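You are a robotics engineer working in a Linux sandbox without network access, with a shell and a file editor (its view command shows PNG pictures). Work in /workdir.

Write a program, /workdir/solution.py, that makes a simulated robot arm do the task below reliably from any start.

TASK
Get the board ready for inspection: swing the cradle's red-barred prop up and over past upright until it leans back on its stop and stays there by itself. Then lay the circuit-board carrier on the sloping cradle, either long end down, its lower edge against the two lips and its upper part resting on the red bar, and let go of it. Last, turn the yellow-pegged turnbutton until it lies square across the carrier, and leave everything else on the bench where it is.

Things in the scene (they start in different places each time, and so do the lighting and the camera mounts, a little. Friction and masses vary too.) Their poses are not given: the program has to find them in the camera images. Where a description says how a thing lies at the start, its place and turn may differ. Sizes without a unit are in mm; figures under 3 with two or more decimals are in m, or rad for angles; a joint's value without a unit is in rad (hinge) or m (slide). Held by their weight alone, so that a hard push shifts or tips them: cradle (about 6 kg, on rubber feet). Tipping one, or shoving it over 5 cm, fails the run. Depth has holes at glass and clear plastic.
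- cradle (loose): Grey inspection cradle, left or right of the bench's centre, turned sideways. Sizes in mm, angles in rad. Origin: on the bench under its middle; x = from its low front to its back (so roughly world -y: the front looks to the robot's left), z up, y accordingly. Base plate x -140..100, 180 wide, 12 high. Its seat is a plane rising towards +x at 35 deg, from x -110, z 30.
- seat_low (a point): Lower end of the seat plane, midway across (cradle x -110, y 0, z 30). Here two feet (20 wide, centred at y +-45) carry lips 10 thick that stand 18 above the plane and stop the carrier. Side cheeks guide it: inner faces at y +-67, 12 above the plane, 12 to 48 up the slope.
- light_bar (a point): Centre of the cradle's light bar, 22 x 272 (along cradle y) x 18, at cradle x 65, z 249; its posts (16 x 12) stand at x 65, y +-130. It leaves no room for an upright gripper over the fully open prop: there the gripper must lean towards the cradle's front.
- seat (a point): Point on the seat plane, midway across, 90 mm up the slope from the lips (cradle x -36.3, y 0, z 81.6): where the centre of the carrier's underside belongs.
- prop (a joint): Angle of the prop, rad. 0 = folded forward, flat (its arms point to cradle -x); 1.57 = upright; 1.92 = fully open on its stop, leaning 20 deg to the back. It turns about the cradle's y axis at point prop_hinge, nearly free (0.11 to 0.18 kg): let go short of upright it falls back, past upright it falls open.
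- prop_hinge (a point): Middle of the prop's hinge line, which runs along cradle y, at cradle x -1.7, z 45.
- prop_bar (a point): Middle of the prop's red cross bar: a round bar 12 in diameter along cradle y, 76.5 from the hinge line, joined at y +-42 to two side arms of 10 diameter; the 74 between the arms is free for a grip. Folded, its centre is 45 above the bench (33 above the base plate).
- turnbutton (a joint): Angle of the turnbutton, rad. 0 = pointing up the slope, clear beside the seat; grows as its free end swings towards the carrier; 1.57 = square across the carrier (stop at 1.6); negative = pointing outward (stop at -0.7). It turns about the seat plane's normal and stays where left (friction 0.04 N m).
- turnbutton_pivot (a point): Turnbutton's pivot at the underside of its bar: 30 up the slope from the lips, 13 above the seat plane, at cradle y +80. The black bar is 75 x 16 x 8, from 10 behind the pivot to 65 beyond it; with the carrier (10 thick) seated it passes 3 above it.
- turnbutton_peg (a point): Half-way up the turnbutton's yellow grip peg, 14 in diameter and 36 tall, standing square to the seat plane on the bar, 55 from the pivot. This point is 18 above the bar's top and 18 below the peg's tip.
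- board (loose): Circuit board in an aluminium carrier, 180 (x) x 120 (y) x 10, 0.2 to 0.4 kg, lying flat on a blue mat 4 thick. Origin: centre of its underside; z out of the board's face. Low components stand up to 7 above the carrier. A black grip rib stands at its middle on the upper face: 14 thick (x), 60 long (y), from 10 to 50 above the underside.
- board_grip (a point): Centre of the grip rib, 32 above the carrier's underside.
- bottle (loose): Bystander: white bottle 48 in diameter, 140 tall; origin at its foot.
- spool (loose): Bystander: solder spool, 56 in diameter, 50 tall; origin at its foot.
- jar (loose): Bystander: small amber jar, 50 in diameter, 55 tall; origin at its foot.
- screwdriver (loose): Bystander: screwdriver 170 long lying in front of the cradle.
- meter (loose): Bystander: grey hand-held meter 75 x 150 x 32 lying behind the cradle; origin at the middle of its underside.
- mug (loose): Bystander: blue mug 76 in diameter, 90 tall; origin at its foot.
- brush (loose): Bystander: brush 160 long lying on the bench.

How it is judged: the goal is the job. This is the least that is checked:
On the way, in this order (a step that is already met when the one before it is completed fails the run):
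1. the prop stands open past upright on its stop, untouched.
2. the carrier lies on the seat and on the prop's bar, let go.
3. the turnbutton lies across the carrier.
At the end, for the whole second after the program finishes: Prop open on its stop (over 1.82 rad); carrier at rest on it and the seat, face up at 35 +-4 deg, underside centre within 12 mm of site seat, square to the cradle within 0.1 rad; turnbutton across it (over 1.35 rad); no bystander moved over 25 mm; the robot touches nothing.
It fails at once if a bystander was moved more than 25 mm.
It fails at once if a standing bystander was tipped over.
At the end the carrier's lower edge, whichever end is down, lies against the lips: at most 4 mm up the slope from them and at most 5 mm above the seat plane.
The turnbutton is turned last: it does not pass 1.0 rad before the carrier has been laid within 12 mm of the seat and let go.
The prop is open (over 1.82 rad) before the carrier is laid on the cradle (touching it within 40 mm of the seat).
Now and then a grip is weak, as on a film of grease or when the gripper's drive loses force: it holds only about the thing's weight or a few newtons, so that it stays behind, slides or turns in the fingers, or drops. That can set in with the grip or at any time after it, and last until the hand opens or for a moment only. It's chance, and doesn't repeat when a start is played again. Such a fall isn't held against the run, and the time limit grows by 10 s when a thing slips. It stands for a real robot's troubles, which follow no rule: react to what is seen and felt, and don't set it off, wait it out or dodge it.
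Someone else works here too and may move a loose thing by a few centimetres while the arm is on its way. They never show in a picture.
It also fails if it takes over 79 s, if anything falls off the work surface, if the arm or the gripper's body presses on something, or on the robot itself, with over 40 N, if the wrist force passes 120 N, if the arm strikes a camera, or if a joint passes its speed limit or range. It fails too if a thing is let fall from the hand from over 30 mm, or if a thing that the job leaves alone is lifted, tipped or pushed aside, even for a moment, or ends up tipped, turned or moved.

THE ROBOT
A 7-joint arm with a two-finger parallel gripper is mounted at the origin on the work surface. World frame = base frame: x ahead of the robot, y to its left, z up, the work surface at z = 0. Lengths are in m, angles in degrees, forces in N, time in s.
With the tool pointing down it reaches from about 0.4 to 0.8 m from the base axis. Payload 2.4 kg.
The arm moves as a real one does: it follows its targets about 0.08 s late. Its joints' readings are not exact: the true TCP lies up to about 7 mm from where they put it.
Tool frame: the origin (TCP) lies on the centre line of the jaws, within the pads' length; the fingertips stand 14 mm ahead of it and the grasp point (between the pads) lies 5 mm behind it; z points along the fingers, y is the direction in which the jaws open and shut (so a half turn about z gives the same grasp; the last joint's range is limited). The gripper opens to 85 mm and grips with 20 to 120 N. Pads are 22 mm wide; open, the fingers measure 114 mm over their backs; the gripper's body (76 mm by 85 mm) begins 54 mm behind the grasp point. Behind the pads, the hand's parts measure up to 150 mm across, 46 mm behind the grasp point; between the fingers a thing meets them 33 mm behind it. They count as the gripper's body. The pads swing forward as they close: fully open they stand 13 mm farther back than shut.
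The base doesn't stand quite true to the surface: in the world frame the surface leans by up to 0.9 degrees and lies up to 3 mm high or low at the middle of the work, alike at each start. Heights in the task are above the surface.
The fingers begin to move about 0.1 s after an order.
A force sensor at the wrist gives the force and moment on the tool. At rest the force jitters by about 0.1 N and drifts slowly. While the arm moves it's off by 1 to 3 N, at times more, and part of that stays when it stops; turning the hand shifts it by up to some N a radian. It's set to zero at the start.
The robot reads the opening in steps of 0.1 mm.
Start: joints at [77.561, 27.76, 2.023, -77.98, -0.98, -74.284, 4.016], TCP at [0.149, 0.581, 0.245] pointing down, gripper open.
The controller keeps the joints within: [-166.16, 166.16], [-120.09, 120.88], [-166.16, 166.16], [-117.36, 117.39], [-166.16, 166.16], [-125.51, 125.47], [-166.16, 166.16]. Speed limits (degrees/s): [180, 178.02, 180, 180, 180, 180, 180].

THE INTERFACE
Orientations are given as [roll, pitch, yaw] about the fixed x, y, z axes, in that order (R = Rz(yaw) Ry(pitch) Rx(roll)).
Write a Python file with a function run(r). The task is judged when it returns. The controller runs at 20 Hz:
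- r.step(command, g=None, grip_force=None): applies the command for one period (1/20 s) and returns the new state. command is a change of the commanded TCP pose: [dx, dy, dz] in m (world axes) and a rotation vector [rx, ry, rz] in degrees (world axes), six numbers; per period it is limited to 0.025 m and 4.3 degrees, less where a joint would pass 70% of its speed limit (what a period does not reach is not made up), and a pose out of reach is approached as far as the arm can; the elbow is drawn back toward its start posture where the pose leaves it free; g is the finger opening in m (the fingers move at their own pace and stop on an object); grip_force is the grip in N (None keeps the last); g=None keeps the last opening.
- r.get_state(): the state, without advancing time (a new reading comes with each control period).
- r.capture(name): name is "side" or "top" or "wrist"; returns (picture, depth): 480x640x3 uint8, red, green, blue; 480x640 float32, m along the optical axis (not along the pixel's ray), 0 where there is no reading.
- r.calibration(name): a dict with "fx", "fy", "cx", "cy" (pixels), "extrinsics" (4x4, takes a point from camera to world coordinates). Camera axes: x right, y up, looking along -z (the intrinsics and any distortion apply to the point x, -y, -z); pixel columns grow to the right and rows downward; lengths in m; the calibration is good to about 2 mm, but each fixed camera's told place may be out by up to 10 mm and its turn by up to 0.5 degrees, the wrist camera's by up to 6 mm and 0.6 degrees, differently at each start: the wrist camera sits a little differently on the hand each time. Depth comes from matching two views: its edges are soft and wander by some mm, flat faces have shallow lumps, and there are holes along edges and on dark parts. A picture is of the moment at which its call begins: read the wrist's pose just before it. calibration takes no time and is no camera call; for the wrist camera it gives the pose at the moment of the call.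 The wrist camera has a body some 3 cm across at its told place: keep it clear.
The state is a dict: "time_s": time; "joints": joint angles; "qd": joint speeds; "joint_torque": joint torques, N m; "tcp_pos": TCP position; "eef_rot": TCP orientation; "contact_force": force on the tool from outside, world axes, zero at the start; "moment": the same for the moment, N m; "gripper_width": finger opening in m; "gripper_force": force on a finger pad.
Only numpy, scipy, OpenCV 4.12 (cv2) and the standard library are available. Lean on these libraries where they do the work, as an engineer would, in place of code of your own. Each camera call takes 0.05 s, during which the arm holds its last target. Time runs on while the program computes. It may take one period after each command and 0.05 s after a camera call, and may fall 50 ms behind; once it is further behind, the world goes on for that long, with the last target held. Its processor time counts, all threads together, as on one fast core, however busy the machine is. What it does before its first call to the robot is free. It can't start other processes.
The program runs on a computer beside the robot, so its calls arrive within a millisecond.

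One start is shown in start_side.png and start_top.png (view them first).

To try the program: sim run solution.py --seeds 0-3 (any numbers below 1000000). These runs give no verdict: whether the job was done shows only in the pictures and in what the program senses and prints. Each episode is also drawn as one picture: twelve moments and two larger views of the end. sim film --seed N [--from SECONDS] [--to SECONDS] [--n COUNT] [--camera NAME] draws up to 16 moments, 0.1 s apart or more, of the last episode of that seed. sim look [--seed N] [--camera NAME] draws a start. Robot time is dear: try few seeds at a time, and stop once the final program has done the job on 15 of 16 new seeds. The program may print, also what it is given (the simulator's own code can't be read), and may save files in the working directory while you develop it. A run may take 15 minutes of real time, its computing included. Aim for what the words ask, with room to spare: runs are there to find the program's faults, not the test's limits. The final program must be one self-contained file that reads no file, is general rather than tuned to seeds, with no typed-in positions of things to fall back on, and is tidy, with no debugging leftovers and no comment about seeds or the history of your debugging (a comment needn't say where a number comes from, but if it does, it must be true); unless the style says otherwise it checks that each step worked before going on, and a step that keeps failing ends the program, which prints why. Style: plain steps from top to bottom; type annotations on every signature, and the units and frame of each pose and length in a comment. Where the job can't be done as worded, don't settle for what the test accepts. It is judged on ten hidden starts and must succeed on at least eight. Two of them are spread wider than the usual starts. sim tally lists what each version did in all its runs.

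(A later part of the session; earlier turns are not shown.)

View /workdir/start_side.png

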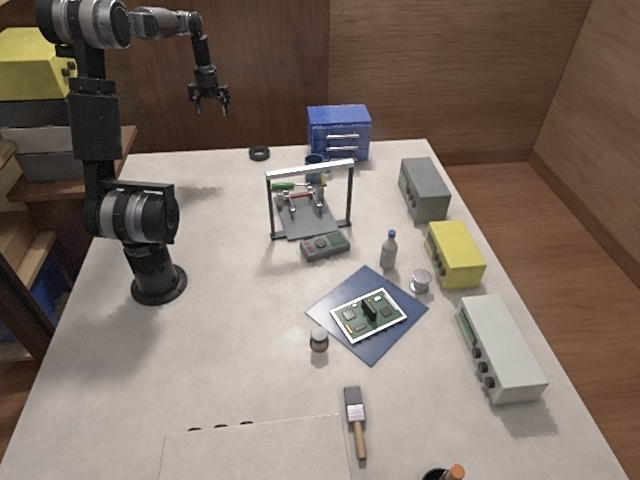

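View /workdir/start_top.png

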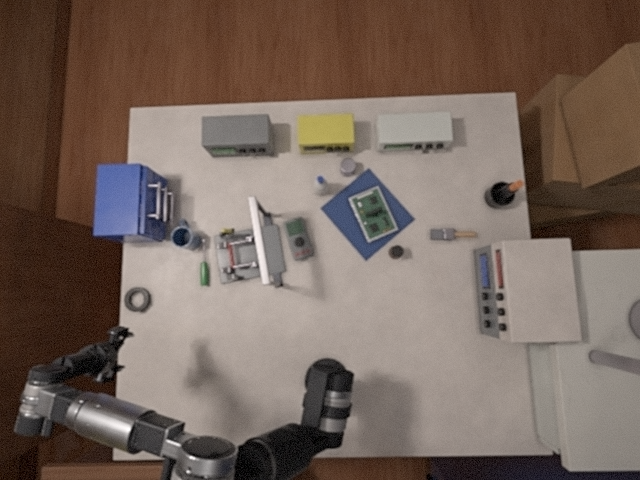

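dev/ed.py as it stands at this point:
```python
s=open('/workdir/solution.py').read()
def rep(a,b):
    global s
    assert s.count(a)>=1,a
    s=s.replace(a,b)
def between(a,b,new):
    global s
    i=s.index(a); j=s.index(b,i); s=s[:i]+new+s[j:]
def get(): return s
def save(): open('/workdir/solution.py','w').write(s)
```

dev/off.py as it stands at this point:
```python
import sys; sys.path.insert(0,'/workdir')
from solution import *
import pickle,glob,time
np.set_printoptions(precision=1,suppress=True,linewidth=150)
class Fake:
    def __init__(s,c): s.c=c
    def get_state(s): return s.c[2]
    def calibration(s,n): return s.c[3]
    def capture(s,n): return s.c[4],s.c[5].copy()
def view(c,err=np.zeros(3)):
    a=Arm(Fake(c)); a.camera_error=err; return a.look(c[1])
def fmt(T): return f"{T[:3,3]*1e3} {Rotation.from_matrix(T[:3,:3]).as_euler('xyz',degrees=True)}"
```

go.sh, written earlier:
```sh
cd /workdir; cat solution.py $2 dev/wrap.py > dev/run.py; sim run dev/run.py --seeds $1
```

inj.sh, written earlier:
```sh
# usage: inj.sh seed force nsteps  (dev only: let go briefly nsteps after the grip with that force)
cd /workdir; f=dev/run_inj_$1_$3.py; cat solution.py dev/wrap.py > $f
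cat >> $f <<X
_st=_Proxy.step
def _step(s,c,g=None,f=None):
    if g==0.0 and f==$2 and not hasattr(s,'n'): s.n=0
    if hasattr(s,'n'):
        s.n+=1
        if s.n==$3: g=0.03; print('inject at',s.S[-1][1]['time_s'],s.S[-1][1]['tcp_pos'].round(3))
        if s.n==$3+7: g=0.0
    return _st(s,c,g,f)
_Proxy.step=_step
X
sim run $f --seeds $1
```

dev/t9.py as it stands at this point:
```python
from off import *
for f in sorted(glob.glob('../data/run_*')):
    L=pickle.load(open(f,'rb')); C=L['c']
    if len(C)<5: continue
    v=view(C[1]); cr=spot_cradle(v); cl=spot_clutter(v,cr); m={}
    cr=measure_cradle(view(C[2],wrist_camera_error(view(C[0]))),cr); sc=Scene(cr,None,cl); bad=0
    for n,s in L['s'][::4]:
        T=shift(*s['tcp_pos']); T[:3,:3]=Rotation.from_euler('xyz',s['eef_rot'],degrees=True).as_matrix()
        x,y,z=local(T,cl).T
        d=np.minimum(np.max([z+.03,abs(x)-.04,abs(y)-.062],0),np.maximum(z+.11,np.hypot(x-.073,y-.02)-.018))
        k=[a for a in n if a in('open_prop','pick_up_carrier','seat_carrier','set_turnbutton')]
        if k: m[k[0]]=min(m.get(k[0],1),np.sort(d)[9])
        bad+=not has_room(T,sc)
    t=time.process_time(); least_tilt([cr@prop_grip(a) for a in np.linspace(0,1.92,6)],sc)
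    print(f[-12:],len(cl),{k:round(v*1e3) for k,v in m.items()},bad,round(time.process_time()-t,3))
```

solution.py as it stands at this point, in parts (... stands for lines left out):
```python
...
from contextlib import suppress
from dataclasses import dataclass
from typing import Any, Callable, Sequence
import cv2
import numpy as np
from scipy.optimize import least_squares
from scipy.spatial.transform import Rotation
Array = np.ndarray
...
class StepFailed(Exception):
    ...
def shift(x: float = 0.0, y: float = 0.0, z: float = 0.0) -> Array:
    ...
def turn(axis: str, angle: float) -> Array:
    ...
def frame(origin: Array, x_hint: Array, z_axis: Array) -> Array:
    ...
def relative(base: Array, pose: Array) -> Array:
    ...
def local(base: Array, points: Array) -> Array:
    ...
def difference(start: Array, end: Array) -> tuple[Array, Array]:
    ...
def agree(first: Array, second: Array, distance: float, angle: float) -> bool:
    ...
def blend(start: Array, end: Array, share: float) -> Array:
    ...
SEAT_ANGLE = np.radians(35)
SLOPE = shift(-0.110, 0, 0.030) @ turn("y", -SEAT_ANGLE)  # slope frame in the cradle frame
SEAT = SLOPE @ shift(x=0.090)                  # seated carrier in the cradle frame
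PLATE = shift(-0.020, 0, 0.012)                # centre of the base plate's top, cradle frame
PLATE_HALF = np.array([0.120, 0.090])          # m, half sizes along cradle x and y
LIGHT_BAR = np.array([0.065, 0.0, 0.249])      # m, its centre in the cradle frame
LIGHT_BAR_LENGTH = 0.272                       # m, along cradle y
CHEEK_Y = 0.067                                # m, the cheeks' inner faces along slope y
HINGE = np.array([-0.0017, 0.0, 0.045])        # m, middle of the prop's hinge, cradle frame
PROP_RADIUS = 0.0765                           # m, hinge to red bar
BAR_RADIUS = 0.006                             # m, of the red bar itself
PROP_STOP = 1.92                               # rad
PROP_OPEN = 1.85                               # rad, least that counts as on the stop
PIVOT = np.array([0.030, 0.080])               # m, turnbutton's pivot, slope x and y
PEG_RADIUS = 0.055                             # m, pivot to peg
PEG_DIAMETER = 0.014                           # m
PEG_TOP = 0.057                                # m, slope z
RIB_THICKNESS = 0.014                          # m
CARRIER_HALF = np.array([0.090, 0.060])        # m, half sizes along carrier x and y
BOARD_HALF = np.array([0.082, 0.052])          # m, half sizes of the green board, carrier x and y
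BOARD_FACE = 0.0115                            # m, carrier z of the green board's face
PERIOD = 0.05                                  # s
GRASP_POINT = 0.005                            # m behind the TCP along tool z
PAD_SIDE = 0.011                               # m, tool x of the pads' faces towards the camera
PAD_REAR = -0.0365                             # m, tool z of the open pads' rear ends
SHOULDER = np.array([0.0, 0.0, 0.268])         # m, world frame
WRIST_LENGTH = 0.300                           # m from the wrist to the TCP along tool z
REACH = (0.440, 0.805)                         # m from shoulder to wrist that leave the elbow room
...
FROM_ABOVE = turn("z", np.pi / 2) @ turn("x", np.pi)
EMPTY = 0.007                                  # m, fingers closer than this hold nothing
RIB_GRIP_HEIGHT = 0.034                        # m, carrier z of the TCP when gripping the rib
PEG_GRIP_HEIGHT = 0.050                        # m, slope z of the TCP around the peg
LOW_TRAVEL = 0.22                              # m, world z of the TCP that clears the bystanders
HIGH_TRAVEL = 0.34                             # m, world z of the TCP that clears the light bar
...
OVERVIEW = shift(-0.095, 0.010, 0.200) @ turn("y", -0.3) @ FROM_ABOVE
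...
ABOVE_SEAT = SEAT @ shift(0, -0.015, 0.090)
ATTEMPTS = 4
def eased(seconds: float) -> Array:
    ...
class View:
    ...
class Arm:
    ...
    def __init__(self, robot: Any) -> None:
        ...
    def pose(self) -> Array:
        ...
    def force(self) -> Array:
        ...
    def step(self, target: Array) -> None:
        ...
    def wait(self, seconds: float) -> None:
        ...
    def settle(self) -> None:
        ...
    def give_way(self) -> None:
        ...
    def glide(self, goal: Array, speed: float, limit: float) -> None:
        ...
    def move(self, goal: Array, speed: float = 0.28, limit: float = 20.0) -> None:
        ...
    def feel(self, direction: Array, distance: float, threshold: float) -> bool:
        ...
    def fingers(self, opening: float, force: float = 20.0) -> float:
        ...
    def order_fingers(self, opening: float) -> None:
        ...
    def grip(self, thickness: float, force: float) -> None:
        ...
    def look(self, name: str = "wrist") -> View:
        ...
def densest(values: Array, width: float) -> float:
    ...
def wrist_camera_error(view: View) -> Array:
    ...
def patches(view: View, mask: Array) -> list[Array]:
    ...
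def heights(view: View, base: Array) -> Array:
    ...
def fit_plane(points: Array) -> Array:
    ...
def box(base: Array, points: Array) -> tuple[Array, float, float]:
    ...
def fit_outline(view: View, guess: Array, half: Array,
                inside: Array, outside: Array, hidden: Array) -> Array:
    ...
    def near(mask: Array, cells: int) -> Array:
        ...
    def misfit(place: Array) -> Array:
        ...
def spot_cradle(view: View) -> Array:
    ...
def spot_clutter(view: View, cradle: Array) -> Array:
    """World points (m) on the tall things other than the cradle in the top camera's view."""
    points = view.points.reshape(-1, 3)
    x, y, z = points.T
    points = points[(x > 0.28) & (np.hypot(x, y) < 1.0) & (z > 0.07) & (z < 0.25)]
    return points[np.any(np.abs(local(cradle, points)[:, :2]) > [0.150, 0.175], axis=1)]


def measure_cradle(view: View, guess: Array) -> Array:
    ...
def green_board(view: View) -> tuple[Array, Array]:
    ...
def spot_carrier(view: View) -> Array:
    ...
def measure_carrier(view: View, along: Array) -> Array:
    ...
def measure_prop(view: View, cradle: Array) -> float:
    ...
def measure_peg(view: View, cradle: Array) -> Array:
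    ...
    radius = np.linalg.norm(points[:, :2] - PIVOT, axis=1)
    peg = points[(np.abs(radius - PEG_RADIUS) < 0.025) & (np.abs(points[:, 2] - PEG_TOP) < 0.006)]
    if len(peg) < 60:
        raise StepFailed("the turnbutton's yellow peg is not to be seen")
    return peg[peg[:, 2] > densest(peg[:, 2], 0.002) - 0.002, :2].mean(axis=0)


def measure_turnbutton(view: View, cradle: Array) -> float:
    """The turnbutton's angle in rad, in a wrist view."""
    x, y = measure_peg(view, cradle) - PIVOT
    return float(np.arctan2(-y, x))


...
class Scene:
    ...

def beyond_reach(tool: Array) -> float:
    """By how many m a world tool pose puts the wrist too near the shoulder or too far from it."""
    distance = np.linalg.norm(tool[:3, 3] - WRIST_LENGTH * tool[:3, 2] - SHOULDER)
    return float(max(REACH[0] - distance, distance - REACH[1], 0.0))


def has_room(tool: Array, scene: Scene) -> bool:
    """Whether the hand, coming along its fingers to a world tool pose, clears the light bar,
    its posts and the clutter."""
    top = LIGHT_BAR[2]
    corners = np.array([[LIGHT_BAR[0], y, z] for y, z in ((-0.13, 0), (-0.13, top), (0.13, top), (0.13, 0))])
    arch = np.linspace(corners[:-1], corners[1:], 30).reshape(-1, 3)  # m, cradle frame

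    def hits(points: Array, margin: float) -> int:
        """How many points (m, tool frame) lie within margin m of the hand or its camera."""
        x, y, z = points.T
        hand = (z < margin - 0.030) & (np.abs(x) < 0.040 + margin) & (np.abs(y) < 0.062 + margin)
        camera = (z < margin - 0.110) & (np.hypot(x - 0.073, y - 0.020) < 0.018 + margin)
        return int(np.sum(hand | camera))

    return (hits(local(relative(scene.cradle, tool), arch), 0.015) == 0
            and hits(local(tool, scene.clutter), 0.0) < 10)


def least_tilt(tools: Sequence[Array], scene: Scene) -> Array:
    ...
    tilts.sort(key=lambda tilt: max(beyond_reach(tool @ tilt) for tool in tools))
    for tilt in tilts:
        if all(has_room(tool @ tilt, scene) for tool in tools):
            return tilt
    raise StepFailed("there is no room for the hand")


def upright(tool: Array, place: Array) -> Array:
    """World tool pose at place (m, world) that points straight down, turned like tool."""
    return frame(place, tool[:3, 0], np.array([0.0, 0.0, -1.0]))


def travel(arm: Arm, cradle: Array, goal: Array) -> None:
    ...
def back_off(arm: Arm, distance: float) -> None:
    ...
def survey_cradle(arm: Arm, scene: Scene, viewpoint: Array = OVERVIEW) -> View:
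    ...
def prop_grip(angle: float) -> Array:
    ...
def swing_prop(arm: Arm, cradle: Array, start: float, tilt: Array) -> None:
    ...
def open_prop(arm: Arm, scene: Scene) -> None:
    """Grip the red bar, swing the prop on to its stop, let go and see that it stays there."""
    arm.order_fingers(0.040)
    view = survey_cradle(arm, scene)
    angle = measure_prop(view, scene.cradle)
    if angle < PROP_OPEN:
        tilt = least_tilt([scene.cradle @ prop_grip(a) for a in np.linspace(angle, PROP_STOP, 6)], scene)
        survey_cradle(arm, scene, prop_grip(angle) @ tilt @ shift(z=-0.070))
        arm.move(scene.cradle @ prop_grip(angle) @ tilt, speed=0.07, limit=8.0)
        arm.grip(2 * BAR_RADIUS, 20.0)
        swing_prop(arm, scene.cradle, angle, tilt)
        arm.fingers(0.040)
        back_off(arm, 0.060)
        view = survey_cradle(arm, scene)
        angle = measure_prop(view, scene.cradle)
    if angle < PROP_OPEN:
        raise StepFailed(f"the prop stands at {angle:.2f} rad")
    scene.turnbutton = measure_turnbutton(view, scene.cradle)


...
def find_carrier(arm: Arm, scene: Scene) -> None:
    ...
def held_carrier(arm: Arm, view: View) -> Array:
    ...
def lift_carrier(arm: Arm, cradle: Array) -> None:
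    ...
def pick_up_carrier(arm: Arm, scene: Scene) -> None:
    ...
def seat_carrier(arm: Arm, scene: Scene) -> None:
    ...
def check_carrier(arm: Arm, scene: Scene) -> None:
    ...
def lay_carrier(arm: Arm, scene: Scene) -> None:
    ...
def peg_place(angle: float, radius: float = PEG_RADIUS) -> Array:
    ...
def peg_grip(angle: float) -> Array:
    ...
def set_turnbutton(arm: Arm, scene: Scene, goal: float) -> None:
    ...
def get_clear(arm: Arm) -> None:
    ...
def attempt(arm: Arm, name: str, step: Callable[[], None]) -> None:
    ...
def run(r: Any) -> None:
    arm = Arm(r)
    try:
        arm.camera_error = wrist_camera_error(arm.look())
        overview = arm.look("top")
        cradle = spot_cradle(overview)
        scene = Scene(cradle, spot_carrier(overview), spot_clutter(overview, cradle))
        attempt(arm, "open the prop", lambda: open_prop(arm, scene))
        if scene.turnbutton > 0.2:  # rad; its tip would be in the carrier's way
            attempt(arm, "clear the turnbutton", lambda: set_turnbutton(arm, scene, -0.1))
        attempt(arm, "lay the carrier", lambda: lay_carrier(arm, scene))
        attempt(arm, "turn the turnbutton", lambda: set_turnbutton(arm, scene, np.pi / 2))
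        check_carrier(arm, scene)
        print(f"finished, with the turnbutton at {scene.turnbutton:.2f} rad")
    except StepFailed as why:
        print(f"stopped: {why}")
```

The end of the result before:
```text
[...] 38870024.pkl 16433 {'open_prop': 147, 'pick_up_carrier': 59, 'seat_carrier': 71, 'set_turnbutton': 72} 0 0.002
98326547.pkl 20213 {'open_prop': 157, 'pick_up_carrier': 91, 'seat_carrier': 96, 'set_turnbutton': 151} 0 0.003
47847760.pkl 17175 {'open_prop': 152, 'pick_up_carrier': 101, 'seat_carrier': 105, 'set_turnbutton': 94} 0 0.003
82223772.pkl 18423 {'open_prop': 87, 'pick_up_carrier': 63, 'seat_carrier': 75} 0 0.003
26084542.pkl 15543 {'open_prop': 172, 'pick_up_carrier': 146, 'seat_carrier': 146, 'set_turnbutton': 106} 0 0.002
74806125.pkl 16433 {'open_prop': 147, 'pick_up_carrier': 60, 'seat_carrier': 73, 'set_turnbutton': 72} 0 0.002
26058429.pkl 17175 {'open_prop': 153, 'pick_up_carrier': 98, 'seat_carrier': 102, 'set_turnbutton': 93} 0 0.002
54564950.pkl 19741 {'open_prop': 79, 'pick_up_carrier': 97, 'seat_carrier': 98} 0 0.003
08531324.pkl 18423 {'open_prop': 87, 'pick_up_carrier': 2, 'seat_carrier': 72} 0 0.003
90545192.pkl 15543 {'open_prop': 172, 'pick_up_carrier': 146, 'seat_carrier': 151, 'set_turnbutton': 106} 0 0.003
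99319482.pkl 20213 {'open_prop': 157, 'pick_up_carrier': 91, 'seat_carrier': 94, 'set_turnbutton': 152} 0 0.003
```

```bash
cd /workdir/dev; python3 - <<'E'
from ed import *
between("def has_room(","def upright(",'''def clearance(tool: Array, scene: Scene) -> float:
    """Gap in m between the hand, coming along its fingers to a world tool pose, and the light
    bar, its posts or the clutter."""
    x, _, top = LIGHT_BAR
    corners = np.array([[x, -POST_Y, 0], [x, -POST_Y, top], [x, POST_Y, top], [x, POST_Y, 0]])
    arch = np.linspace(corners[:-1], corners[1:], 30).reshape(-1, 3)  # m, cradle frame

    def gaps(points: Array) -> Array:
        """Rough distances (m) of points (m, tool frame) from the hand and its camera."""
        x, y, z = points.T
        hand = np.max([z + 0.030, np.abs(x) - 0.040, np.abs(y) - 0.062], axis=0)
        camera = np.maximum(z + 0.110, np.hypot(x - 0.073, y - 0.020) - 0.018)
        return np.minimum(hand, camera)

    to_arch = gaps(local(relative(scene.cradle, tool), arch)).min() - 0.012  # m, less its own girth
    to_clutter = np.sort(gaps(local(tool, scene.clutter)))[3:].min(initial=np.inf)  # bar stray points
    return float(min(to_arch, to_clutter))


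def least_tilt(tools: Sequence[Array], scene: Scene) -> Array:
    """A turn about the jaws' axis (tool frame), no larger than need be, that brings all the world
    tool poses within reach and leaves the hand room to spare at them."""
    options = []
    for degrees in sorted(range(-25, 26, 5), key=abs):
        tilt = turn("y", np.radians(degrees))
        gap = min(clearance(tool @ tilt, scene) for tool in tools)
        shortfall = max(0.030 - gap, 0) + 2 * max(beyond_reach(tool @ tilt) for tool in tools)  # m
        if shortfall == 0:
            return tilt
        if gap > 0:
            options.append((shortfall + 0.0003 * abs(degrees), tilt))
    if not options:
        raise StepFailed("there is no room for the hand")
    return min(options, key=lambda option: option[0])[1]


''')
rep("view.points.reshape(-1, 3)\n    x, y, z = points.T","view.points[::2, ::2].reshape(-1, 3)\n    x, y, z = points.T")
rep("CHEEK_Y = ","POST_Y = 0.130                                 # m, its posts' cradle y\nCHEEK_Y = ")
rep("# bar stray points","# but for stray points")
save()
E
cat > t9.py <<'E'
from off import *
ang=lambda T:round(np.degrees(np.arctan2(T[0,2],T[0,0])))
for f in sorted(glob.glob('../data/run_*'))[:15]:
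    L=pickle.load(open(f,'rb')); C=L['c']
    if len(C)<5: continue
    v=view(C[1]); cr=spot_cradle(v); cl=spot_clutter(v,cr); ca=spot_carrier(v)
    cr=measure_cradle(view(C[2],wrist_camera_error(view(C[0]))),cr); sc=Scene(cr,None,cl)
    a0=[o for t,n,o in L['n'] if n=='measure_turnbutton'][0]; sl=cr@SLOPE; rib=shift(z=.034)@FROM_ABOVE
    if ca[:2,1]@ca[:2,3]<0: ca=ca@turn('z',np.pi)
    o=[]
    for T in ([cr@OVERVIEW],[cr@prop_grip(a) for a in np.linspace(0,1.92,6)],[x@rib for x in (ca,cr@SEAT,cr@ABOVE_SEAT)],[sl@shift(z=.055)@peg_grip(a0)]+[sl@peg_grip(a) for a in np.linspace(a0,1.57,6)]):
        t=time.process_time(); k=least_tilt(T,sc); o.append((ang(k),round(1e3*min(clearance(x@k,sc) for x in T)),round(time.process_time()-t,3)))
    print(f[-12:],fmt(cr),o)
E
OMP_NUM_THREADS=1 python3 t9.py
```

```text
28704117.pkl [403.7 285.5  -3.2] [ -0.4   0.5 -70.4] [(0, 76, 0.001), (0, 35, 0.002), (0, 78, 0.001), (0, 52, 0.002)]
87348919.pkl [403.6 285.5  -3.2] [ -0.4   0.5 -70.4] [(0, 76, 0.0), (0, 35, 0.002), (0, 78, 0.001), (0, 52, 0.002)]
39663087.pkl [ 395.7 -156.7   -3.4] [  -0.4    0.2 -107.4] [(0, 76, 0.0), (-5, 35, 0.003), (0, 78, 0.001), (0, 52, 0.002)]
85655092.pkl [537.4 224.9  -3. ] [ -0.2   0.4 -82.8] [(0, 76, 0.0), (0, 35, 0.002), (0, 75, 0.001), (25, 23, 0.012)]
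89542114.pkl [479.5 221.4  -2.2] [ -0.6   0.2 -96.4] [(0, 76, 0.0), (0, 35, 0.002), (0, 78, 0.001), (0, 30, 0.002)]
72676393.pkl [ 420.4 -302.7   -5.8] [ -0.3   0.8 -99.4] [(0, 76, 0.0), (0, 35, 0.002), (0, 78, 0.001), (0, 57, 0.002)]
18783102.pkl [ 601.8 -221.6   -6.9] [  0.2   1.1 -85.8] [(0, 76, 0.0), (0, 35, 0.002), (0, 70, 0.001), (0, 52, 0.002)]
39083611.pkl [575.7 172.8  -2.9] [ -0.7   0.5 -98.4] [(0, 76, 0.0), (0, 35, 0.002), (0, 78, 0.001), (10, 51, 0.006)]
73861927.pkl [585.3 130.7  -3.9] [  -0.1    0.4 -109.1] [(0, 76, 0.0), (0, 35, 0.002), (0, 73, 0.001), (10, 51, 0.006)]
29889419.pkl [439.7 299.7  -2.7] [  -0.5    0.6 -104.1] [(0, 76, 0.0), (0, 35, 0.002), (0, 67, 0.001), (5, 47, 0.004)]
22984907.pkl [408.9 186.8  -3.6] [ -0.4   0.7 -70.5] [(0, 76, 0.0), (0, 35, 0.002), (0, 78, 0.001), (0, 52, 0.002)]
37349986.pkl [415.4 253.8  -1. ] [ -0.    0.2 -81. ] [(0, 76, 0.0), (0, 35, 0.002), (0, 78, 0.001), (0, 46, 0.002)]
32256611.pkl [507.7 146.4  -3.1] [  -0.4    0.4 -108. ] [(0, 76, 0.0), (0, 35, 0.002), (0, 78, 0.001), (5, 53, 0.004)]
35938867.pkl [ 518.2 -134.6   -4.7] [  -0.7    0.6 -107.7] [(0, 76, 0.0), (0, 35, 0.002), (0, 78, 0.001), (0, 56, 0.002)]
```

```bash
cd /workdir; sed 's/scene.turnbutton > 0.2:/scene.turnbutton > 0.1:/' solution.py | cat - dev/wrap.py > dev/run_tb.py; (sim run dev/run_tb.py --seeds 30 & bash dev/go.sh 22,29 & bash dev/inj.sh 12 60 106 & wait); cat solution.py
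```

```text
seed 12: stopped at 30.67 s: the arm or the gripper's body pressed on something with over 40 N (gripper body on drawers_drawer0_c5) (30.67 s)
  peaks (forces smoothed over 0.04 s; joint_speed as a share of its limit): {'wrist_N': 44.08, 'joint_speed': 0.45}
  printed:
    12.3 s: open the prop: done
    inject at 24.6 [0.457 0.425 0.34 ]
    25.2 s: lay the carrier: it slipped out of the fingers
    26.5 s: lay the carrier: there is no room for the hand
    /workdir/data/run_1799221440318283190.pkl
seed 12 drawn, picture: /workdir/pics/film_35_12.png
1 run
seed 30: ran (55.86 s, 0.06 s of it while the program computed)
  peaks (forces smoothed over 0.04 s; joint_speed as a share of its limit): {'wrist_N': 10.05, 'joint_speed': 0.36}
  printed:
    14.1 s: open the prop: done
    25.3 s: clear the turnbutton: done
       seat err [0.3 0.7 0.1] [-0.   0.  -0.1]
    42.5 s: lay the carrier: done
    53.6 s: turn the turnbutton: done
       seat err [-0.3  1.   0.1] [-0.  0. -0.]
    finished, with the turnbutton at 1.59 rad
    /workdir/data/run_1799221461951333363.pkl
seed 22: ran (55.51 s, 0.06 s of it while the program computed)
  peaks (forces smoothed over 0.04 s; joint_speed as a share of its limit): {'wrist_N': 11.23, 'joint_speed': 0.38}
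  printed:
    11.8 s: open the prop: done
    24.3 s: lay the carrier: the carrier slid in the fingers
       seat err [-0.3 -0.4 -0.1] [-0.   0.  -0.2]
    41.8 s: lay the carrier: done
    53.2 s: turn the turnbutton: done
       seat err [-0.5 -0.6  0. ] [-0.1  0.1 -0.4]
    finished, with the turnbutton at 1.52 rad
    /workdir/data/run_1799221462066111325.pkl
seed 29: ran (46.25 s)
  peaks (forces smoothed over 0.04 s; joint_speed as a share of its limit): {'wrist_N': 14.55, 'joint_speed': 0.44}
  printed:
    13.7 s: open the prop: done
       seat err [-0.2  0.  -0. ] [-0.2 -0.  -0.3]
    33.5 s: lay the carrier: done
    44.0 s: turn the turnbutton: done
       seat err [-1.   0.1 -0.2] [-0.1  0.1 -0.2]
    finished, with the turnbutton at 1.54 rad
    /workdir/data/run_1799221457753200920.pkl
seed 30 drawn, picture: /workdir/pics/film_34_30.png
1 run
seed 22 drawn, picture: /workdir/pics/film_37_22.png
seed 29 drawn, picture: /workdir/pics/film_37_29.png
2 run
"""Open the cradle's prop, lay the carrier on the cradle and turn the turnbutton across it.

Lengths are in m, angles in rad, forces in N and times in s unless a comment says otherwise.
A pose is a 4x4 matrix that takes points from a thing's own frame to the world frame, unless
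a comment names another. The frames are:
  world    the robot's base frame, z up
  tool     origin at the TCP, z along the fingers, y along the jaws' travel, camera on the +x side
  cradle   origin on the bench under its middle, x from front to back, z up
  slope    origin at the lips on the seat plane, x up the slope, y as the cradle's, z its normal
  carrier  origin at the centre of its underside, x along its length, z out of its face
"""
from contextlib import suppress
from dataclasses import dataclass
from typing import Any, Callable, Sequence

import cv2
import numpy as np
from scipy.optimize import least_squares
from scipy.spatial.transform import Rotation

Array = np.ndarray
cv2.setNumThreads(1)


class StepFailed(Exception):
    """A step did not work; the message says why."""


# ---------------------------------------------------------------- poses

def shift(x: float = 0.0, y: float = 0.0, z: float = 0.0) -> Array:
    """Pose that only translates, by (x, y, z) m."""
    pose = np.eye(4)
    pose[:3, 3] = x, y, z
    return pose


def turn(axis: str, angle: float) -> Array:
    """Pose that only rotates, by angle rad about the axis 'x', 'y' or 'z'."""
    pose = np.eye(4)
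    pose[:3, :3] = Rotation.from_euler(axis, angle).as_matrix()
    return pose


def frame(origin: Array, x_hint: Array, z_axis: Array) -> Array:
    """Pose at origin (m) with the given unit z axis and its x axis as near x_hint as can be."""
    y_axis = np.cross(z_axis, x_hint)
    y_axis /= np.linalg.norm(y_axis)
    pose = shift(*origin)
    pose[:3, :3] = np.column_stack([np.cross(y_axis, z_axis), y_axis, z_axis])
    return pose


def relative(base: Array, pose: Array) -> Array:
    """A world pose expressed in the frame of base."""
    return np.linalg.inv(base) @ pose


def local(base: Array, points: Array) -> Array:
    """World points (m) expressed in the frame of base."""
    return (points - base[:3, 3]) @ base[:3, :3]


def difference(start: Array, end: Array) -> tuple[Array, Array]:
    """Translation (m) and rotation vector (rad) from start to end, in their parent's axes."""
    return end[:3, 3] - start[:3, 3], Rotation.from_matrix(end[:3, :3] @ start[:3, :3].T).as_rotvec()


def agree(first: Array, second: Array, distance: float, angle: float) -> bool:
    """Whether two poses lie within distance m and angle rad of each other."""
    move, spin = difference(first, second)
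    return bool(np.linalg.norm(move) < distance and np.linalg.norm(spin) < angle)


def blend(start: Array, end: Array, share: float) -> Array:
    """The pose a share (0 to 1) of the straight way from start to end."""
    move, spin = difference(start, end)
    pose = shift(*(start[:3, 3] + share * move))
    pose[:3, :3] = Rotation.from_rotvec(share * spin).as_matrix() @ start[:3, :3]
    return pose


# ---------------------------------------------------------------- dimensions

SEAT_ANGLE = np.radians(35)
SLOPE = shift(-0.110, 0, 0.030) @ turn("y", -SEAT_ANGLE)  # slope frame in the cradle frame
SEAT = SLOPE @ shift(x=0.090)                  # seated carrier in the cradle frame
PLATE = shift(-0.020, 0, 0.012)                # centre of the base plate's top, cradle frame
PLATE_HALF = np.array([0.120, 0.090])          # m, half sizes along cradle x and y
LIGHT_BAR = np.array([0.065, 0.0, 0.249])      # m, its centre in the cradle frame
LIGHT_BAR_LENGTH = 0.272                       # m, along cradle y
POST_Y = 0.130                                 # m, its posts' cradle y
CHEEK_Y = 0.067                                # m, the cheeks' inner faces along slope y
HINGE = np.array([-0.0017, 0.0, 0.045])        # m, middle of the prop's hinge, cradle frame
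PROP_RADIUS = 0.0765                           # m, hinge to red bar
BAR_RADIUS = 0.006                             # m, of the red bar itself
PROP_STOP = 1.92                               # rad
PROP_OPEN = 1.85                               # rad, least that counts as on the stop
PIVOT = np.array([0.030, 0.080])               # m, turnbutton's pivot, slope x and y
PEG_RADIUS = 0.055                             # m, pivot to peg
PEG_DIAMETER = 0.014                           # m
PEG_TOP = 0.057                                # m, slope z
RIB_THICKNESS = 0.014                          # m
CARRIER_HALF = np.array([0.090, 0.060])        # m, half sizes along carrier x and y
BOARD_HALF = np.array([0.082, 0.052])          # m, half sizes of the green board, carrier x and y
BOARD_FACE = 0.0115                            # m, carrier z of the green board's face

PERIOD = 0.05                                  # s
GRASP_POINT = 0.005                            # m behind the TCP along tool z
PAD_SIDE = 0.011                               # m, tool x of the pads' faces towards the camera
PAD_REAR = -0.0365                             # m, tool z of the open pads' rear ends
SHOULDER = np.array([0.0, 0.0, 0.268])         # m, world frame
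WRIST_LENGTH = 0.300                           # m from the wrist to the TCP along tool z
REACH = (0.440, 0.805)                         # m from shoulder to wrist that leave the elbow room
# Tool axes in the frame of a thing gripped from above, with the jaws along the thing's x.
FROM_ABOVE = turn("z", np.pi / 2) @ turn("x", np.pi)

EMPTY = 0.007                                  # m, fingers closer than this hold nothing
RIB_GRIP_HEIGHT = 0.034                        # m, carrier z of the TCP when gripping the rib
PEG_GRIP_HEIGHT = 0.050                        # m, slope z of the TCP around the peg
LOW_TRAVEL = 0.22                              # m, world z of the TCP that clears the bystanders
HIGH_TRAVEL = 0.34                             # m, world z of the TCP that clears the light bar
# Tool pose in the cradle frame from which the wrist camera sees all of the cradle's parts.
OVERVIEW = shift(-0.095, 0.010, 0.200) @ turn("y", -0.3) @ FROM_ABOVE
# Carrier pose in the cradle frame that leaves the wrist camera a view of the base plate.
ABOVE_SEAT = SEAT @ shift(0, -0.015, 0.090)
ATTEMPTS = 4


# ---------------------------------------------------------------- the robot

def eased(seconds: float) -> Array:
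    """Shares (0 to 1) of a move that starts and ends gently, one for each period."""
    return (1 - np.cos(np.linspace(0, np.pi, int(np.ceil(seconds / PERIOD)) + 1)[1:])) / 2


@dataclass
class View:
    """One picture with its geometry."""
    rgb: Array         # 480x640x3, scaled so that the bench is about grey
    points: Array      # 480x640x3, m, world frame, NaN where there is no depth
    camera: Array      # camera pose in the world frame
    projection: Array  # 3x4, world point (m) to homogeneous pixel
    tool: Array        # tool pose in the world frame when the picture was taken


class Arm:
    """Smooth and force-guarded moves, the gripper and the cameras."""

    def __init__(self, robot: Any) -> None:
        self.robot = robot
        self.state = robot.get_state()
        self.target = self.pose()           # commanded tool pose, world frame
        self.camera_error = np.zeros(3)     # m, tool frame: wrist camera's told minus true place
        self.holding = False

    def pose(self) -> Array:
        """Measured tool pose in the world frame."""
        pose = shift(*self.state["tcp_pos"])
        pose[:3, :3] = Rotation.from_euler("xyz", self.state["eef_rot"], degrees=True).as_matrix()
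        return pose

    def force(self) -> Array:
        """Force on the tool, N, world axes."""
        return np.array(self.state["contact_force"])

    def step(self, target: Array) -> None:
        """Command a nearby tool pose (world frame) for one period; notice a lost grip."""
        move, spin = difference(self.target, target)
        self.state = self.robot.step(np.r_[move, np.degrees(spin)])
        self.target = target
        if self.holding and self.state["gripper_width"] < EMPTY:
            self.holding = False
            raise StepFailed("it slipped out of the fingers")

    def wait(self, seconds: float) -> None:
        for _ in range(round(seconds / PERIOD)):
            self.step(self.target)

    def settle(self) -> None:
        """Wait until the joints have all but stopped."""
        self.wait(0.1)
        for _ in range(10):
            if np.abs(self.state["qd"]).max() < 1.0:  # degrees/s
                break
            self.step(self.target)

    def give_way(self) -> None:
        """Stop where the hand is, then yield to whatever pushes on it."""
        here = self.pose()
        for share in (1 / 2, 1 / 2, 1):
            self.step(blend(self.target, here, share))
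        for _ in range(20):
            load = np.linalg.norm(self.force())
            if load < 8:
                break
            self.step(shift(*(0.001 * self.force() / load)) @ self.target)

    def glide(self, goal: Array, speed: float, limit: float) -> None:
        """Go straight to goal (world) at a mean speed in m/s; give way if it meets limit N."""
        start, rest = self.target, self.force()
        move, spin = difference(start, goal)
        seconds = max(np.linalg.norm(move) / speed, np.linalg.norm(spin) / 0.8,
                      np.sqrt(np.linalg.norm(move) / 0.3), 0.2)
        for share in eased(seconds):
            self.step(blend(start, goal, share))
            force = self.force()
            if np.linalg.norm(force - rest) > limit and np.linalg.norm(force) > np.linalg.norm(rest):
                self.give_way()
                raise StepFailed("the hand met something on its way")
        self.settle()

    def move(self, goal: Array, speed: float = 0.28, limit: float = 20.0) -> None:
        """Glide to goal (world frame) and make up for what the controller left undone."""
        for _ in range(3):
            self.glide(goal, speed, limit)
            if agree(self.pose(), goal, 0.003, 0.01):
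                return
            self.target = self.pose()
        if not agree(self.pose(), goal, 0.010, 0.04):
            raise StepFailed(f"the arm cannot reach {goal[:3, 3].round(3)}")

    def feel(self, direction: Array, distance: float, threshold: float) -> bool:
        """Creep up to distance m along a world direction; True once threshold N resists it."""
        stride = 0.0005  # m per period
        rest = self.force()
        for _ in range(int(distance / stride)):
            self.step(shift(*(stride * direction)) @ self.target)
            if (rest - self.force()) @ direction > threshold:
                break
        else:
            return False
        for _ in range(8):
            self.step(shift(*(-stride / 2 * direction)) @ self.target)
            if (rest - self.force()) @ direction < threshold:
                break
        return True

    def fingers(self, opening: float, force: float = 20.0) -> float:
        """Drive the fingers towards an opening in m; returns the opening at which they stop."""
        self.holding = False
        self.state = self.robot.step(np.zeros(6), opening, force)
        widths = []
        while len(widths) < 5 or (abs(widths[-1] - widths[-3]) > 0.0003 and len(widths) < 40):
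            self.step(self.target)
            widths.append(self.state["gripper_width"])
        return widths[-1]

    def order_fingers(self, opening: float) -> None:
        """Set the empty fingers going towards an opening in m, without waiting for them."""
        self.holding = False
        self.state = self.robot.step(np.zeros(6), opening)

    def grip(self, thickness: float, force: float) -> None:
        """Close with force N on a thing thickness m thick, and check that it is there."""
        width = self.fingers(0.0, force)
        if abs(width - thickness) > 0.004:
            raise StepFailed(f"the fingers closed to {width * 1000:.1f} mm")
        self.holding = True

    def look(self, name: str = "wrist") -> View:
        """Take a picture with the named camera."""
        self.state = self.robot.get_state()
        tool, lens = self.pose(), self.robot.calibration(name)
        picture, depth = self.robot.capture(name)
        camera = np.array(lens["extrinsics"], float)
        if name == "wrist":
            camera[:3, 3] -= tool[:3, :3] @ self.camera_error
        intrinsics = np.array([[lens["fx"], 0, -lens["cx"]], [0, -lens["fy"], -lens["cy"]], [0, 0, -1]])
        depth = cv2.medianBlur(depth, 3)
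        depth[depth == 0] = np.nan
        rows, columns = np.indices(depth.shape, dtype=np.float32)
        scaled = cv2.merge([columns * depth, rows * depth, depth])
< truncated lines 321-551 >
...button: float = 0.0  # rad


def beyond_reach(tool: Array) -> float:
    """By how many m a world tool pose puts the wrist too near the shoulder or too far from it."""
    distance = np.linalg.norm(tool[:3, 3] - WRIST_LENGTH * tool[:3, 2] - SHOULDER)
    return float(max(REACH[0] - distance, distance - REACH[1], 0.0))


def clearance(tool: Array, scene: Scene) -> float:
    """Gap in m between the hand, coming along its fingers to a world tool pose, and the light
    bar, its posts or the clutter."""
    x, _, top = LIGHT_BAR
    corners = np.array([[x, -POST_Y, 0], [x, -POST_Y, top], [x, POST_Y, top], [x, POST_Y, 0]])
    arch = np.linspace(corners[:-1], corners[1:], 30).reshape(-1, 3)  # m, cradle frame

    def gaps(points: Array) -> Array:
        """Rough distances (m) of points (m, tool frame) from the hand and its camera."""
        x, y, z = points.T
        hand = np.max([z + 0.030, np.abs(x) - 0.040, np.abs(y) - 0.062], axis=0)
        camera = np.maximum(z + 0.110, np.hypot(x - 0.073, y - 0.020) - 0.018)
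        return np.minimum(hand, camera)

    to_arch = gaps(local(relative(scene.cradle, tool), arch)).min() - 0.012  # m, less its own girth
    to_clutter = np.sort(gaps(local(tool, scene.clutter)))[3:].min(initial=np.inf)  # but for stray points
    return float(min(to_arch, to_clutter))


def least_tilt(tools: Sequence[Array], scene: Scene) -> Array:
    """A turn about the jaws' axis (tool frame), no larger than need be, that brings all the world
    tool poses within reach and leaves the hand room to spare at them."""
    options = []
    for degrees in sorted(range(-25, 26, 5), key=abs):
        tilt = turn("y", np.radians(degrees))
        gap = min(clearance(tool @ tilt, scene) for tool in tools)
        shortfall = max(0.030 - gap, 0) + 2 * max(beyond_reach(tool @ tilt) for tool in tools)  # m
        if shortfall == 0:
            return tilt
        if gap > 0:
            options.append((shortfall + 0.0003 * abs(degrees), tilt))
    if not options:
        raise StepFailed("there is no room for the hand")
    return min(options, key=lambda option: option[0])[1]


def upright(tool: Array, place: Array) -> Array:
    """World tool pose at place (m, world) that points straight down, turned like tool."""
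    return frame(place, tool[:3, 0], np.array([0.0, 0.0, -1.0]))


def travel(arm: Arm, cradle: Array, goal: Array) -> None:
    """Go to a world tool pose: straight if it is near, else up, across with the tool upright, and down."""
    ends = np.array([local(cradle, pose[:3, 3]) for pose in (arm.target, goal)])  # m, cradle frame
    over_seat = (ends[:, 0] > -0.180) & (ends[:, 0] < 0.030) & (np.abs(ends[:, 1]) < 0.15)
    hop = over_seat.all() and ends[:, 2].min() > 0.140
    if not hop and np.linalg.norm(ends[0, :2] - ends[1, :2]) > 0.07:
        ends[over_seat, 0] = np.minimum(ends[over_seat, 0], -0.130)  # in front of the light bar
        near_bar = np.all(np.abs(np.linspace(*ends, 30) - LIGHT_BAR) < [0.16, 0.30, np.inf], axis=1)
        ends[:, 2] = np.maximum(ends[:, 2], HIGH_TRAVEL if near_bar.any() else LOW_TRAVEL)
        for end, pose in zip(ends, (arm.target, goal)):
            arm.move(upright(pose, (cradle @ shift(*end))[:3, 3]))
    arm.move(goal)


def back_off(arm: Arm, distance: float) -> None:
    """Draw the hand back by distance m along its fingers."""
    arm.move(arm.target @ shift(z=-distance), speed=0.15, limit=30.0)


def survey_cradle(arm: Arm, scene: Scene, viewpoint: Array = OVERVIEW) -> View:
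    """Look at the cradle from viewpoint (tool pose, cradle frame), following it if it was moved."""
    for _ in range(ATTEMPTS):
        goal = scene.cradle @ viewpoint
        travel(arm, scene.cradle, goal @ least_tilt([goal], scene))
        view, expected = arm.look(), scene.cradle
        scene.cradle = measure_cradle(view, expected)
        if agree(scene.cradle, expected, 0.015, 0.08):
            return view
    raise StepFailed("the cradle does not stay put")


# ---------------------------------------------------------------- the prop

def prop_grip(angle: float) -> Array:
    """Tool pose (cradle frame) on the red bar at a prop angle in rad; it leans further to the
    front as the prop opens, so as to pass the light bar."""
    bar = HINGE + PROP_RADIUS * np.array([-np.cos(angle), 0, np.sin(angle)])
    lean = SEAT_ANGLE * np.clip(angle / 1.4, 0, 1)
    return shift(*bar) @ turn("y", -lean) @ FROM_ABOVE @ shift(z=GRASP_POINT)


def swing_prop(arm: Arm, cradle: Array, start: float, tilt: Array) -> None:
    """Lead the gripped bar from start (rad) to just short of its stop, yielding to side loads.
    tilt is the hand's turn about the jaws' axis, in the tool frame."""
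    rest, give = arm.force(), np.zeros(3)  # N and m, world axes
    for share in eased(3.5):
        angle = start + share * (PROP_STOP - 0.05 - start)
        arm.step(shift(*give) @ cradle @ prop_grip(angle) @ tilt)
        ahead = cradle[:3, :3] @ [np.sin(angle), 0, np.cos(angle)]
        load = arm.force() - rest
        if np.linalg.norm(load) > 30 or (angle > 1.75 and load @ ahead < -15):
            break
        load -= (load @ ahead) * ahead
        give += np.clip(0.00006 * (load - np.clip(load, -2, 2)), -0.0005, 0.0005)
    arm.settle()


def open_prop(arm: Arm, scene: Scene) -> None:
    """Grip the red bar, swing the prop on to its stop, let go and see that it stays there."""
    arm.order_fingers(0.040)
    view = survey_cradle(arm, scene)
    angle = measure_prop(view, scene.cradle)
    if angle < PROP_OPEN:
        tilt = least_tilt([scene.cradle @ prop_grip(a) for a in np.linspace(angle, PROP_STOP, 6)], scene)
        survey_cradle(arm, scene, prop_grip(angle) @ tilt @ shift(z=-0.070))
        arm.move(scene.cradle @ prop_grip(angle) @ tilt, speed=0.07, limit=8.0)
        arm.grip(2 * BAR_RADIUS, 20.0)
        swing_prop(arm, scene.cradle, angle, tilt)
        arm.fingers(0.040)
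        back_off(arm, 0.060)
        view = survey_cradle(arm, scene)
        angle = measure_prop(view, scene.cradle)
    if angle < PROP_OPEN:
        raise StepFailed(f"the prop stands at {angle:.2f} rad")
    scene.turnbutton = measure_turnbutton(view, scene.cradle)


# ---------------------------------------------------------------- the carrier

def find_carrier(arm: Arm, scene: Scene) -> None:
    """Look for the carrier with every camera: from here, from higher up, then over its last place."""
    for place in (None, arm.target[:3, 3], scene.carrier[:3, 3]):  # m, world frame
        if place is not None:
            x, y, _ = local(scene.cradle, place)
            high = scene.cradle @ shift(min(x, -0.130) if x < LIGHT_BAR[0] else x, y, HIGH_TRAVEL)
            travel(arm, scene.cradle, upright(arm.target, high[:3, 3]))
        for name in ("wrist", "top", "side"):
            with suppress(StepFailed):
                scene.carrier = spot_carrier(arm.look(name))
                return
    raise StepFailed("no camera sees the carrier lying face up")


def held_carrier(arm: Arm, view: View) -> Array:
    """Pose of the held carrier in the tool frame, its x axis along tool +y."""
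    return relative(view.tool, measure_carrier(view, view.tool[:3, 1]))


def lift_carrier(arm: Arm, cradle: Array) -> None:
    """Lift the gripped carrier; if it slides in the fingers, put it back."""
    gripped = held = held_carrier(arm, arm.look())
    lying = arm.target @ gripped
    up = lying[:3, 2]  # unit vector, world axes
    if -0.2 < local(cradle, lying[:3, 3])[0] < 0 and up @ cradle[:3, 0] > 0:
        up = (cradle @ turn("y", -0.2))[:3, 2]  # away from the prop and the light bar
    for height in (0.015, 0.090):  # m
        arm.move(shift(*(height * up)) @ lying @ np.linalg.inv(held), speed=0.12)
        held = held_carrier(arm, arm.look())
        if not agree(held, gripped, 0.004, 0.07):
            arm.move(shift(*(0.004 * up)) @ lying @ np.linalg.inv(held), speed=0.07, limit=10.0)
            arm.feel(-up, 0.006, 3.0)
            arm.fingers(0.046)
            raise StepFailed("the carrier slid in the fingers")


def pick_up_carrier(arm: Arm, scene: Scene) -> None:
    """Close in on the carrier, following it if it was moved, grip it by its rib and lift it."""
    rib = shift(z=RIB_GRIP_HEIGHT) @ FROM_ABOVE
    if scene.carrier[:2, 1] @ scene.carrier[:2, 3] < 0:  # camera on the side away from the base
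        scene.carrier = scene.carrier @ turn("z", np.pi)
    arm.order_fingers(0.046)
    for height in (0.150, 0.070, 0.070, 0.070):  # m, of the hand above its grip
        stations = scene.carrier, scene.cradle @ SEAT, scene.cradle @ ABOVE_SEAT
        grip = rib @ least_tilt([station @ rib for station in stations], scene)
        travel(arm, scene.cradle, scene.carrier @ grip @ shift(z=-height))
        expected = scene.carrier
        scene.carrier = measure_carrier(arm.look(), expected[:3, 0])
        if height < 0.1 and agree(scene.carrier, expected, 0.006, 0.08):
            break
    else:
        raise StepFailed("the carrier does not stay put")
    arm.move(scene.carrier @ grip, speed=0.07, limit=8.0)
    arm.grip(RIB_THICKNESS, 60.0)
    lift_carrier(arm, scene.cradle)


def seat_carrier(arm: Arm, scene: Scene) -> None:
    """Bring the held carrier over the seat, feel for the lips and the seat, and let go."""
    held = held_carrier(arm, arm.look())
    view = survey_cradle(arm, scene, ABOVE_SEAT @ np.linalg.inv(held))
    button_edge = PIVOT[1] - 0.065 * np.sin(scene.turnbutton) - 0.008  # m, slope y
    seat = scene.cradle @ SEAT @ shift(y=(min(button_edge, CHEEK_Y) - CHEEK_Y) / 2)
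    held = held_carrier(arm, view)
    arm.move(seat @ shift(0.008, 0, 0.035) @ np.linalg.inv(held), speed=0.12, limit=8.0)
    held = held_carrier(arm, arm.look())
    arm.move(seat @ shift(0.008, 0, 0.005) @ np.linalg.inv(held), speed=0.035, limit=6.0)
    if not arm.feel(-seat[:3, 0], 0.016, 2.5):
        raise StepFailed("the lips were not felt")
    if not arm.feel(-seat[:3, 2], 0.012, 4.0):
        raise StepFailed("the seat was not felt")
    arm.fingers(0.040)
    scene.carrier = seat
    back_off(arm, 0.060)


def check_carrier(arm: Arm, scene: Scene) -> None:
    """See that the carrier lies flat and square on the seat, against the lips."""
    view = survey_cradle(arm, scene)
    scene.carrier = measure_carrier(view, scene.cradle[:3, 0])
    scene.turnbutton = measure_turnbutton(view, scene.cradle)
    offset, skew = difference(np.eye(4), relative(scene.cradle @ SEAT, scene.carrier))
    if np.any(np.abs(offset) > [0.0035, 0.008, 0.003]) or np.linalg.norm(skew) > 0.05:
        raise StepFailed(f"the carrier lies {np.round(offset * 1000, 1)} mm and "
                         f"{np.linalg.norm(skew):.2f} rad off its seat")


def lay_carrier(arm: Arm, scene: Scene) -> None:
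    """Take the carrier from wherever it lies to the cradle's seat."""
    if not arm.holding:
        find_carrier(arm, scene)
        pick_up_carrier(arm, scene)
    seat_carrier(arm, scene)
    check_carrier(arm, scene)


# ---------------------------------------------------------------- the turnbutton

def peg_place(angle: float, radius: float = PEG_RADIUS) -> Array:
    """Slope x and y (m) of the point radius m along the turnbutton when it stands at angle rad."""
    return PIVOT + radius * np.array([np.cos(angle), -np.sin(angle)])


def peg_grip(angle: float) -> Array:
    """Tool pose (slope frame) round the peg at a turnbutton angle in rad. The jaws turn half
    as far as the button and sit a little inward, which keeps the fingers off the carrier's rib."""
    x, y = peg_place(angle, PEG_RADIUS - 0.002)
    return shift(x, y, PEG_GRIP_HEIGHT) @ turn("z", 3 * np.pi / 8 - angle / 2) @ FROM_ABOVE


def set_turnbutton(arm: Arm, scene: Scene, goal: float) -> None:
    """Lead the peg, loose between the fingers, round to goal (rad) and see that it got there."""
    play = 0.004  # m, by which the fingers stay wider than the peg
    arm.order_fingers(0.036)
    view = survey_cradle(arm, scene)
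    start = measure_turnbutton(view, scene.cradle)
    slope, above = scene.cradle @ SLOPE, shift(z=0.055)
    tilt = least_tilt([slope @ above @ peg_grip(start)]
                      + [slope @ peg_grip(angle) for angle in np.linspace(start, goal, 6)], scene)
    travel(arm, scene.cradle, slope @ above @ peg_grip(start) @ tilt)
    miss = measure_peg(arm.look(), scene.cradle) - peg_place(start)  # m, slope x and y
    if np.linalg.norm(miss) > 0.008:
        raise StepFailed("the peg is no longer where it was")
    slope = slope @ shift(*miss)
    arm.move(slope @ peg_grip(start) @ tilt, speed=0.05, limit=8.0)
    arm.fingers(PEG_DIAMETER + play)
    end = goal + np.sign(goal - start) * play / 2 / PEG_RADIUS
    rest = arm.force()
    for share in eased(3.0):
        arm.step(slope @ peg_grip(start + share * (end - start)) @ tilt)
        if np.linalg.norm(arm.force() - rest) > 10:
            break
    arm.settle()
    arm.fingers(0.032)
    arm.move(shift(*(0.060 * slope[:3, 2])) @ arm.target, speed=0.15)
    view = survey_cradle(arm, scene)
    scene.turnbutton = measure_turnbutton(view, scene.cradle)
    if abs(scene.turnbutton - goal) > 0.08:
        raise StepFailed(f"the turnbutton stands at {scene.turnbutton:.2f} rad")


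# ---------------------------------------------------------------- the job

def get_clear(arm: Arm) -> None:
    """After a failure: come to rest, open the fingers unless they hold something, and draw back."""
    arm.settle()
    if not arm.holding:
        arm.fingers(0.040)
    if arm.target[2, 3] < 0.16:  # m, world z
        back_off(arm, 0.060)


def attempt(arm: Arm, name: str, step: Callable[[], None]) -> None:
    """Do a step; when it fails, get clear and do it again, up to ATTEMPTS times."""
    for count in range(ATTEMPTS):
        try:
            if count:
                get_clear(arm)
            step()
            print(f"{arm.state['time_s']:.1f} s: {name}: done")
            return
        except StepFailed as why:
            print(f"{arm.state['time_s']:.1f} s: {name}: {why}")
    raise StepFailed(f"could not {name}")


def run(r: Any) -> None:
    arm = Arm(r)
    try:
        arm.camera_error = wrist_camera_error(arm.look())
        overview = arm.look("top")
        cradle = spot_cradle(overview)
        scene = Scene(cradle, spot_carrier(overview), spot_clutter(overview, cradle))
        attempt(arm, "open the prop", lambda: open_prop(arm, scene))
        if scene.turnbutton > 0.2:  # rad; its tip would be in the carrier's way
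            attempt(arm, "clear the turnbutton", lambda: set_turnbutton(arm, scene, -0.1))
        attempt(arm, "lay the carrier", lambda: lay_carrier(arm, scene))
        attempt(arm, "turn the turnbutton", lambda: set_turnbutton(arm, scene, np.pi / 2))
        check_carrier(arm, scene)
        print(f"finished, with the turnbutton at {scene.turnbutton:.2f} rad")
    except StepFailed as why:
        print(f"stopped: {why}")
```

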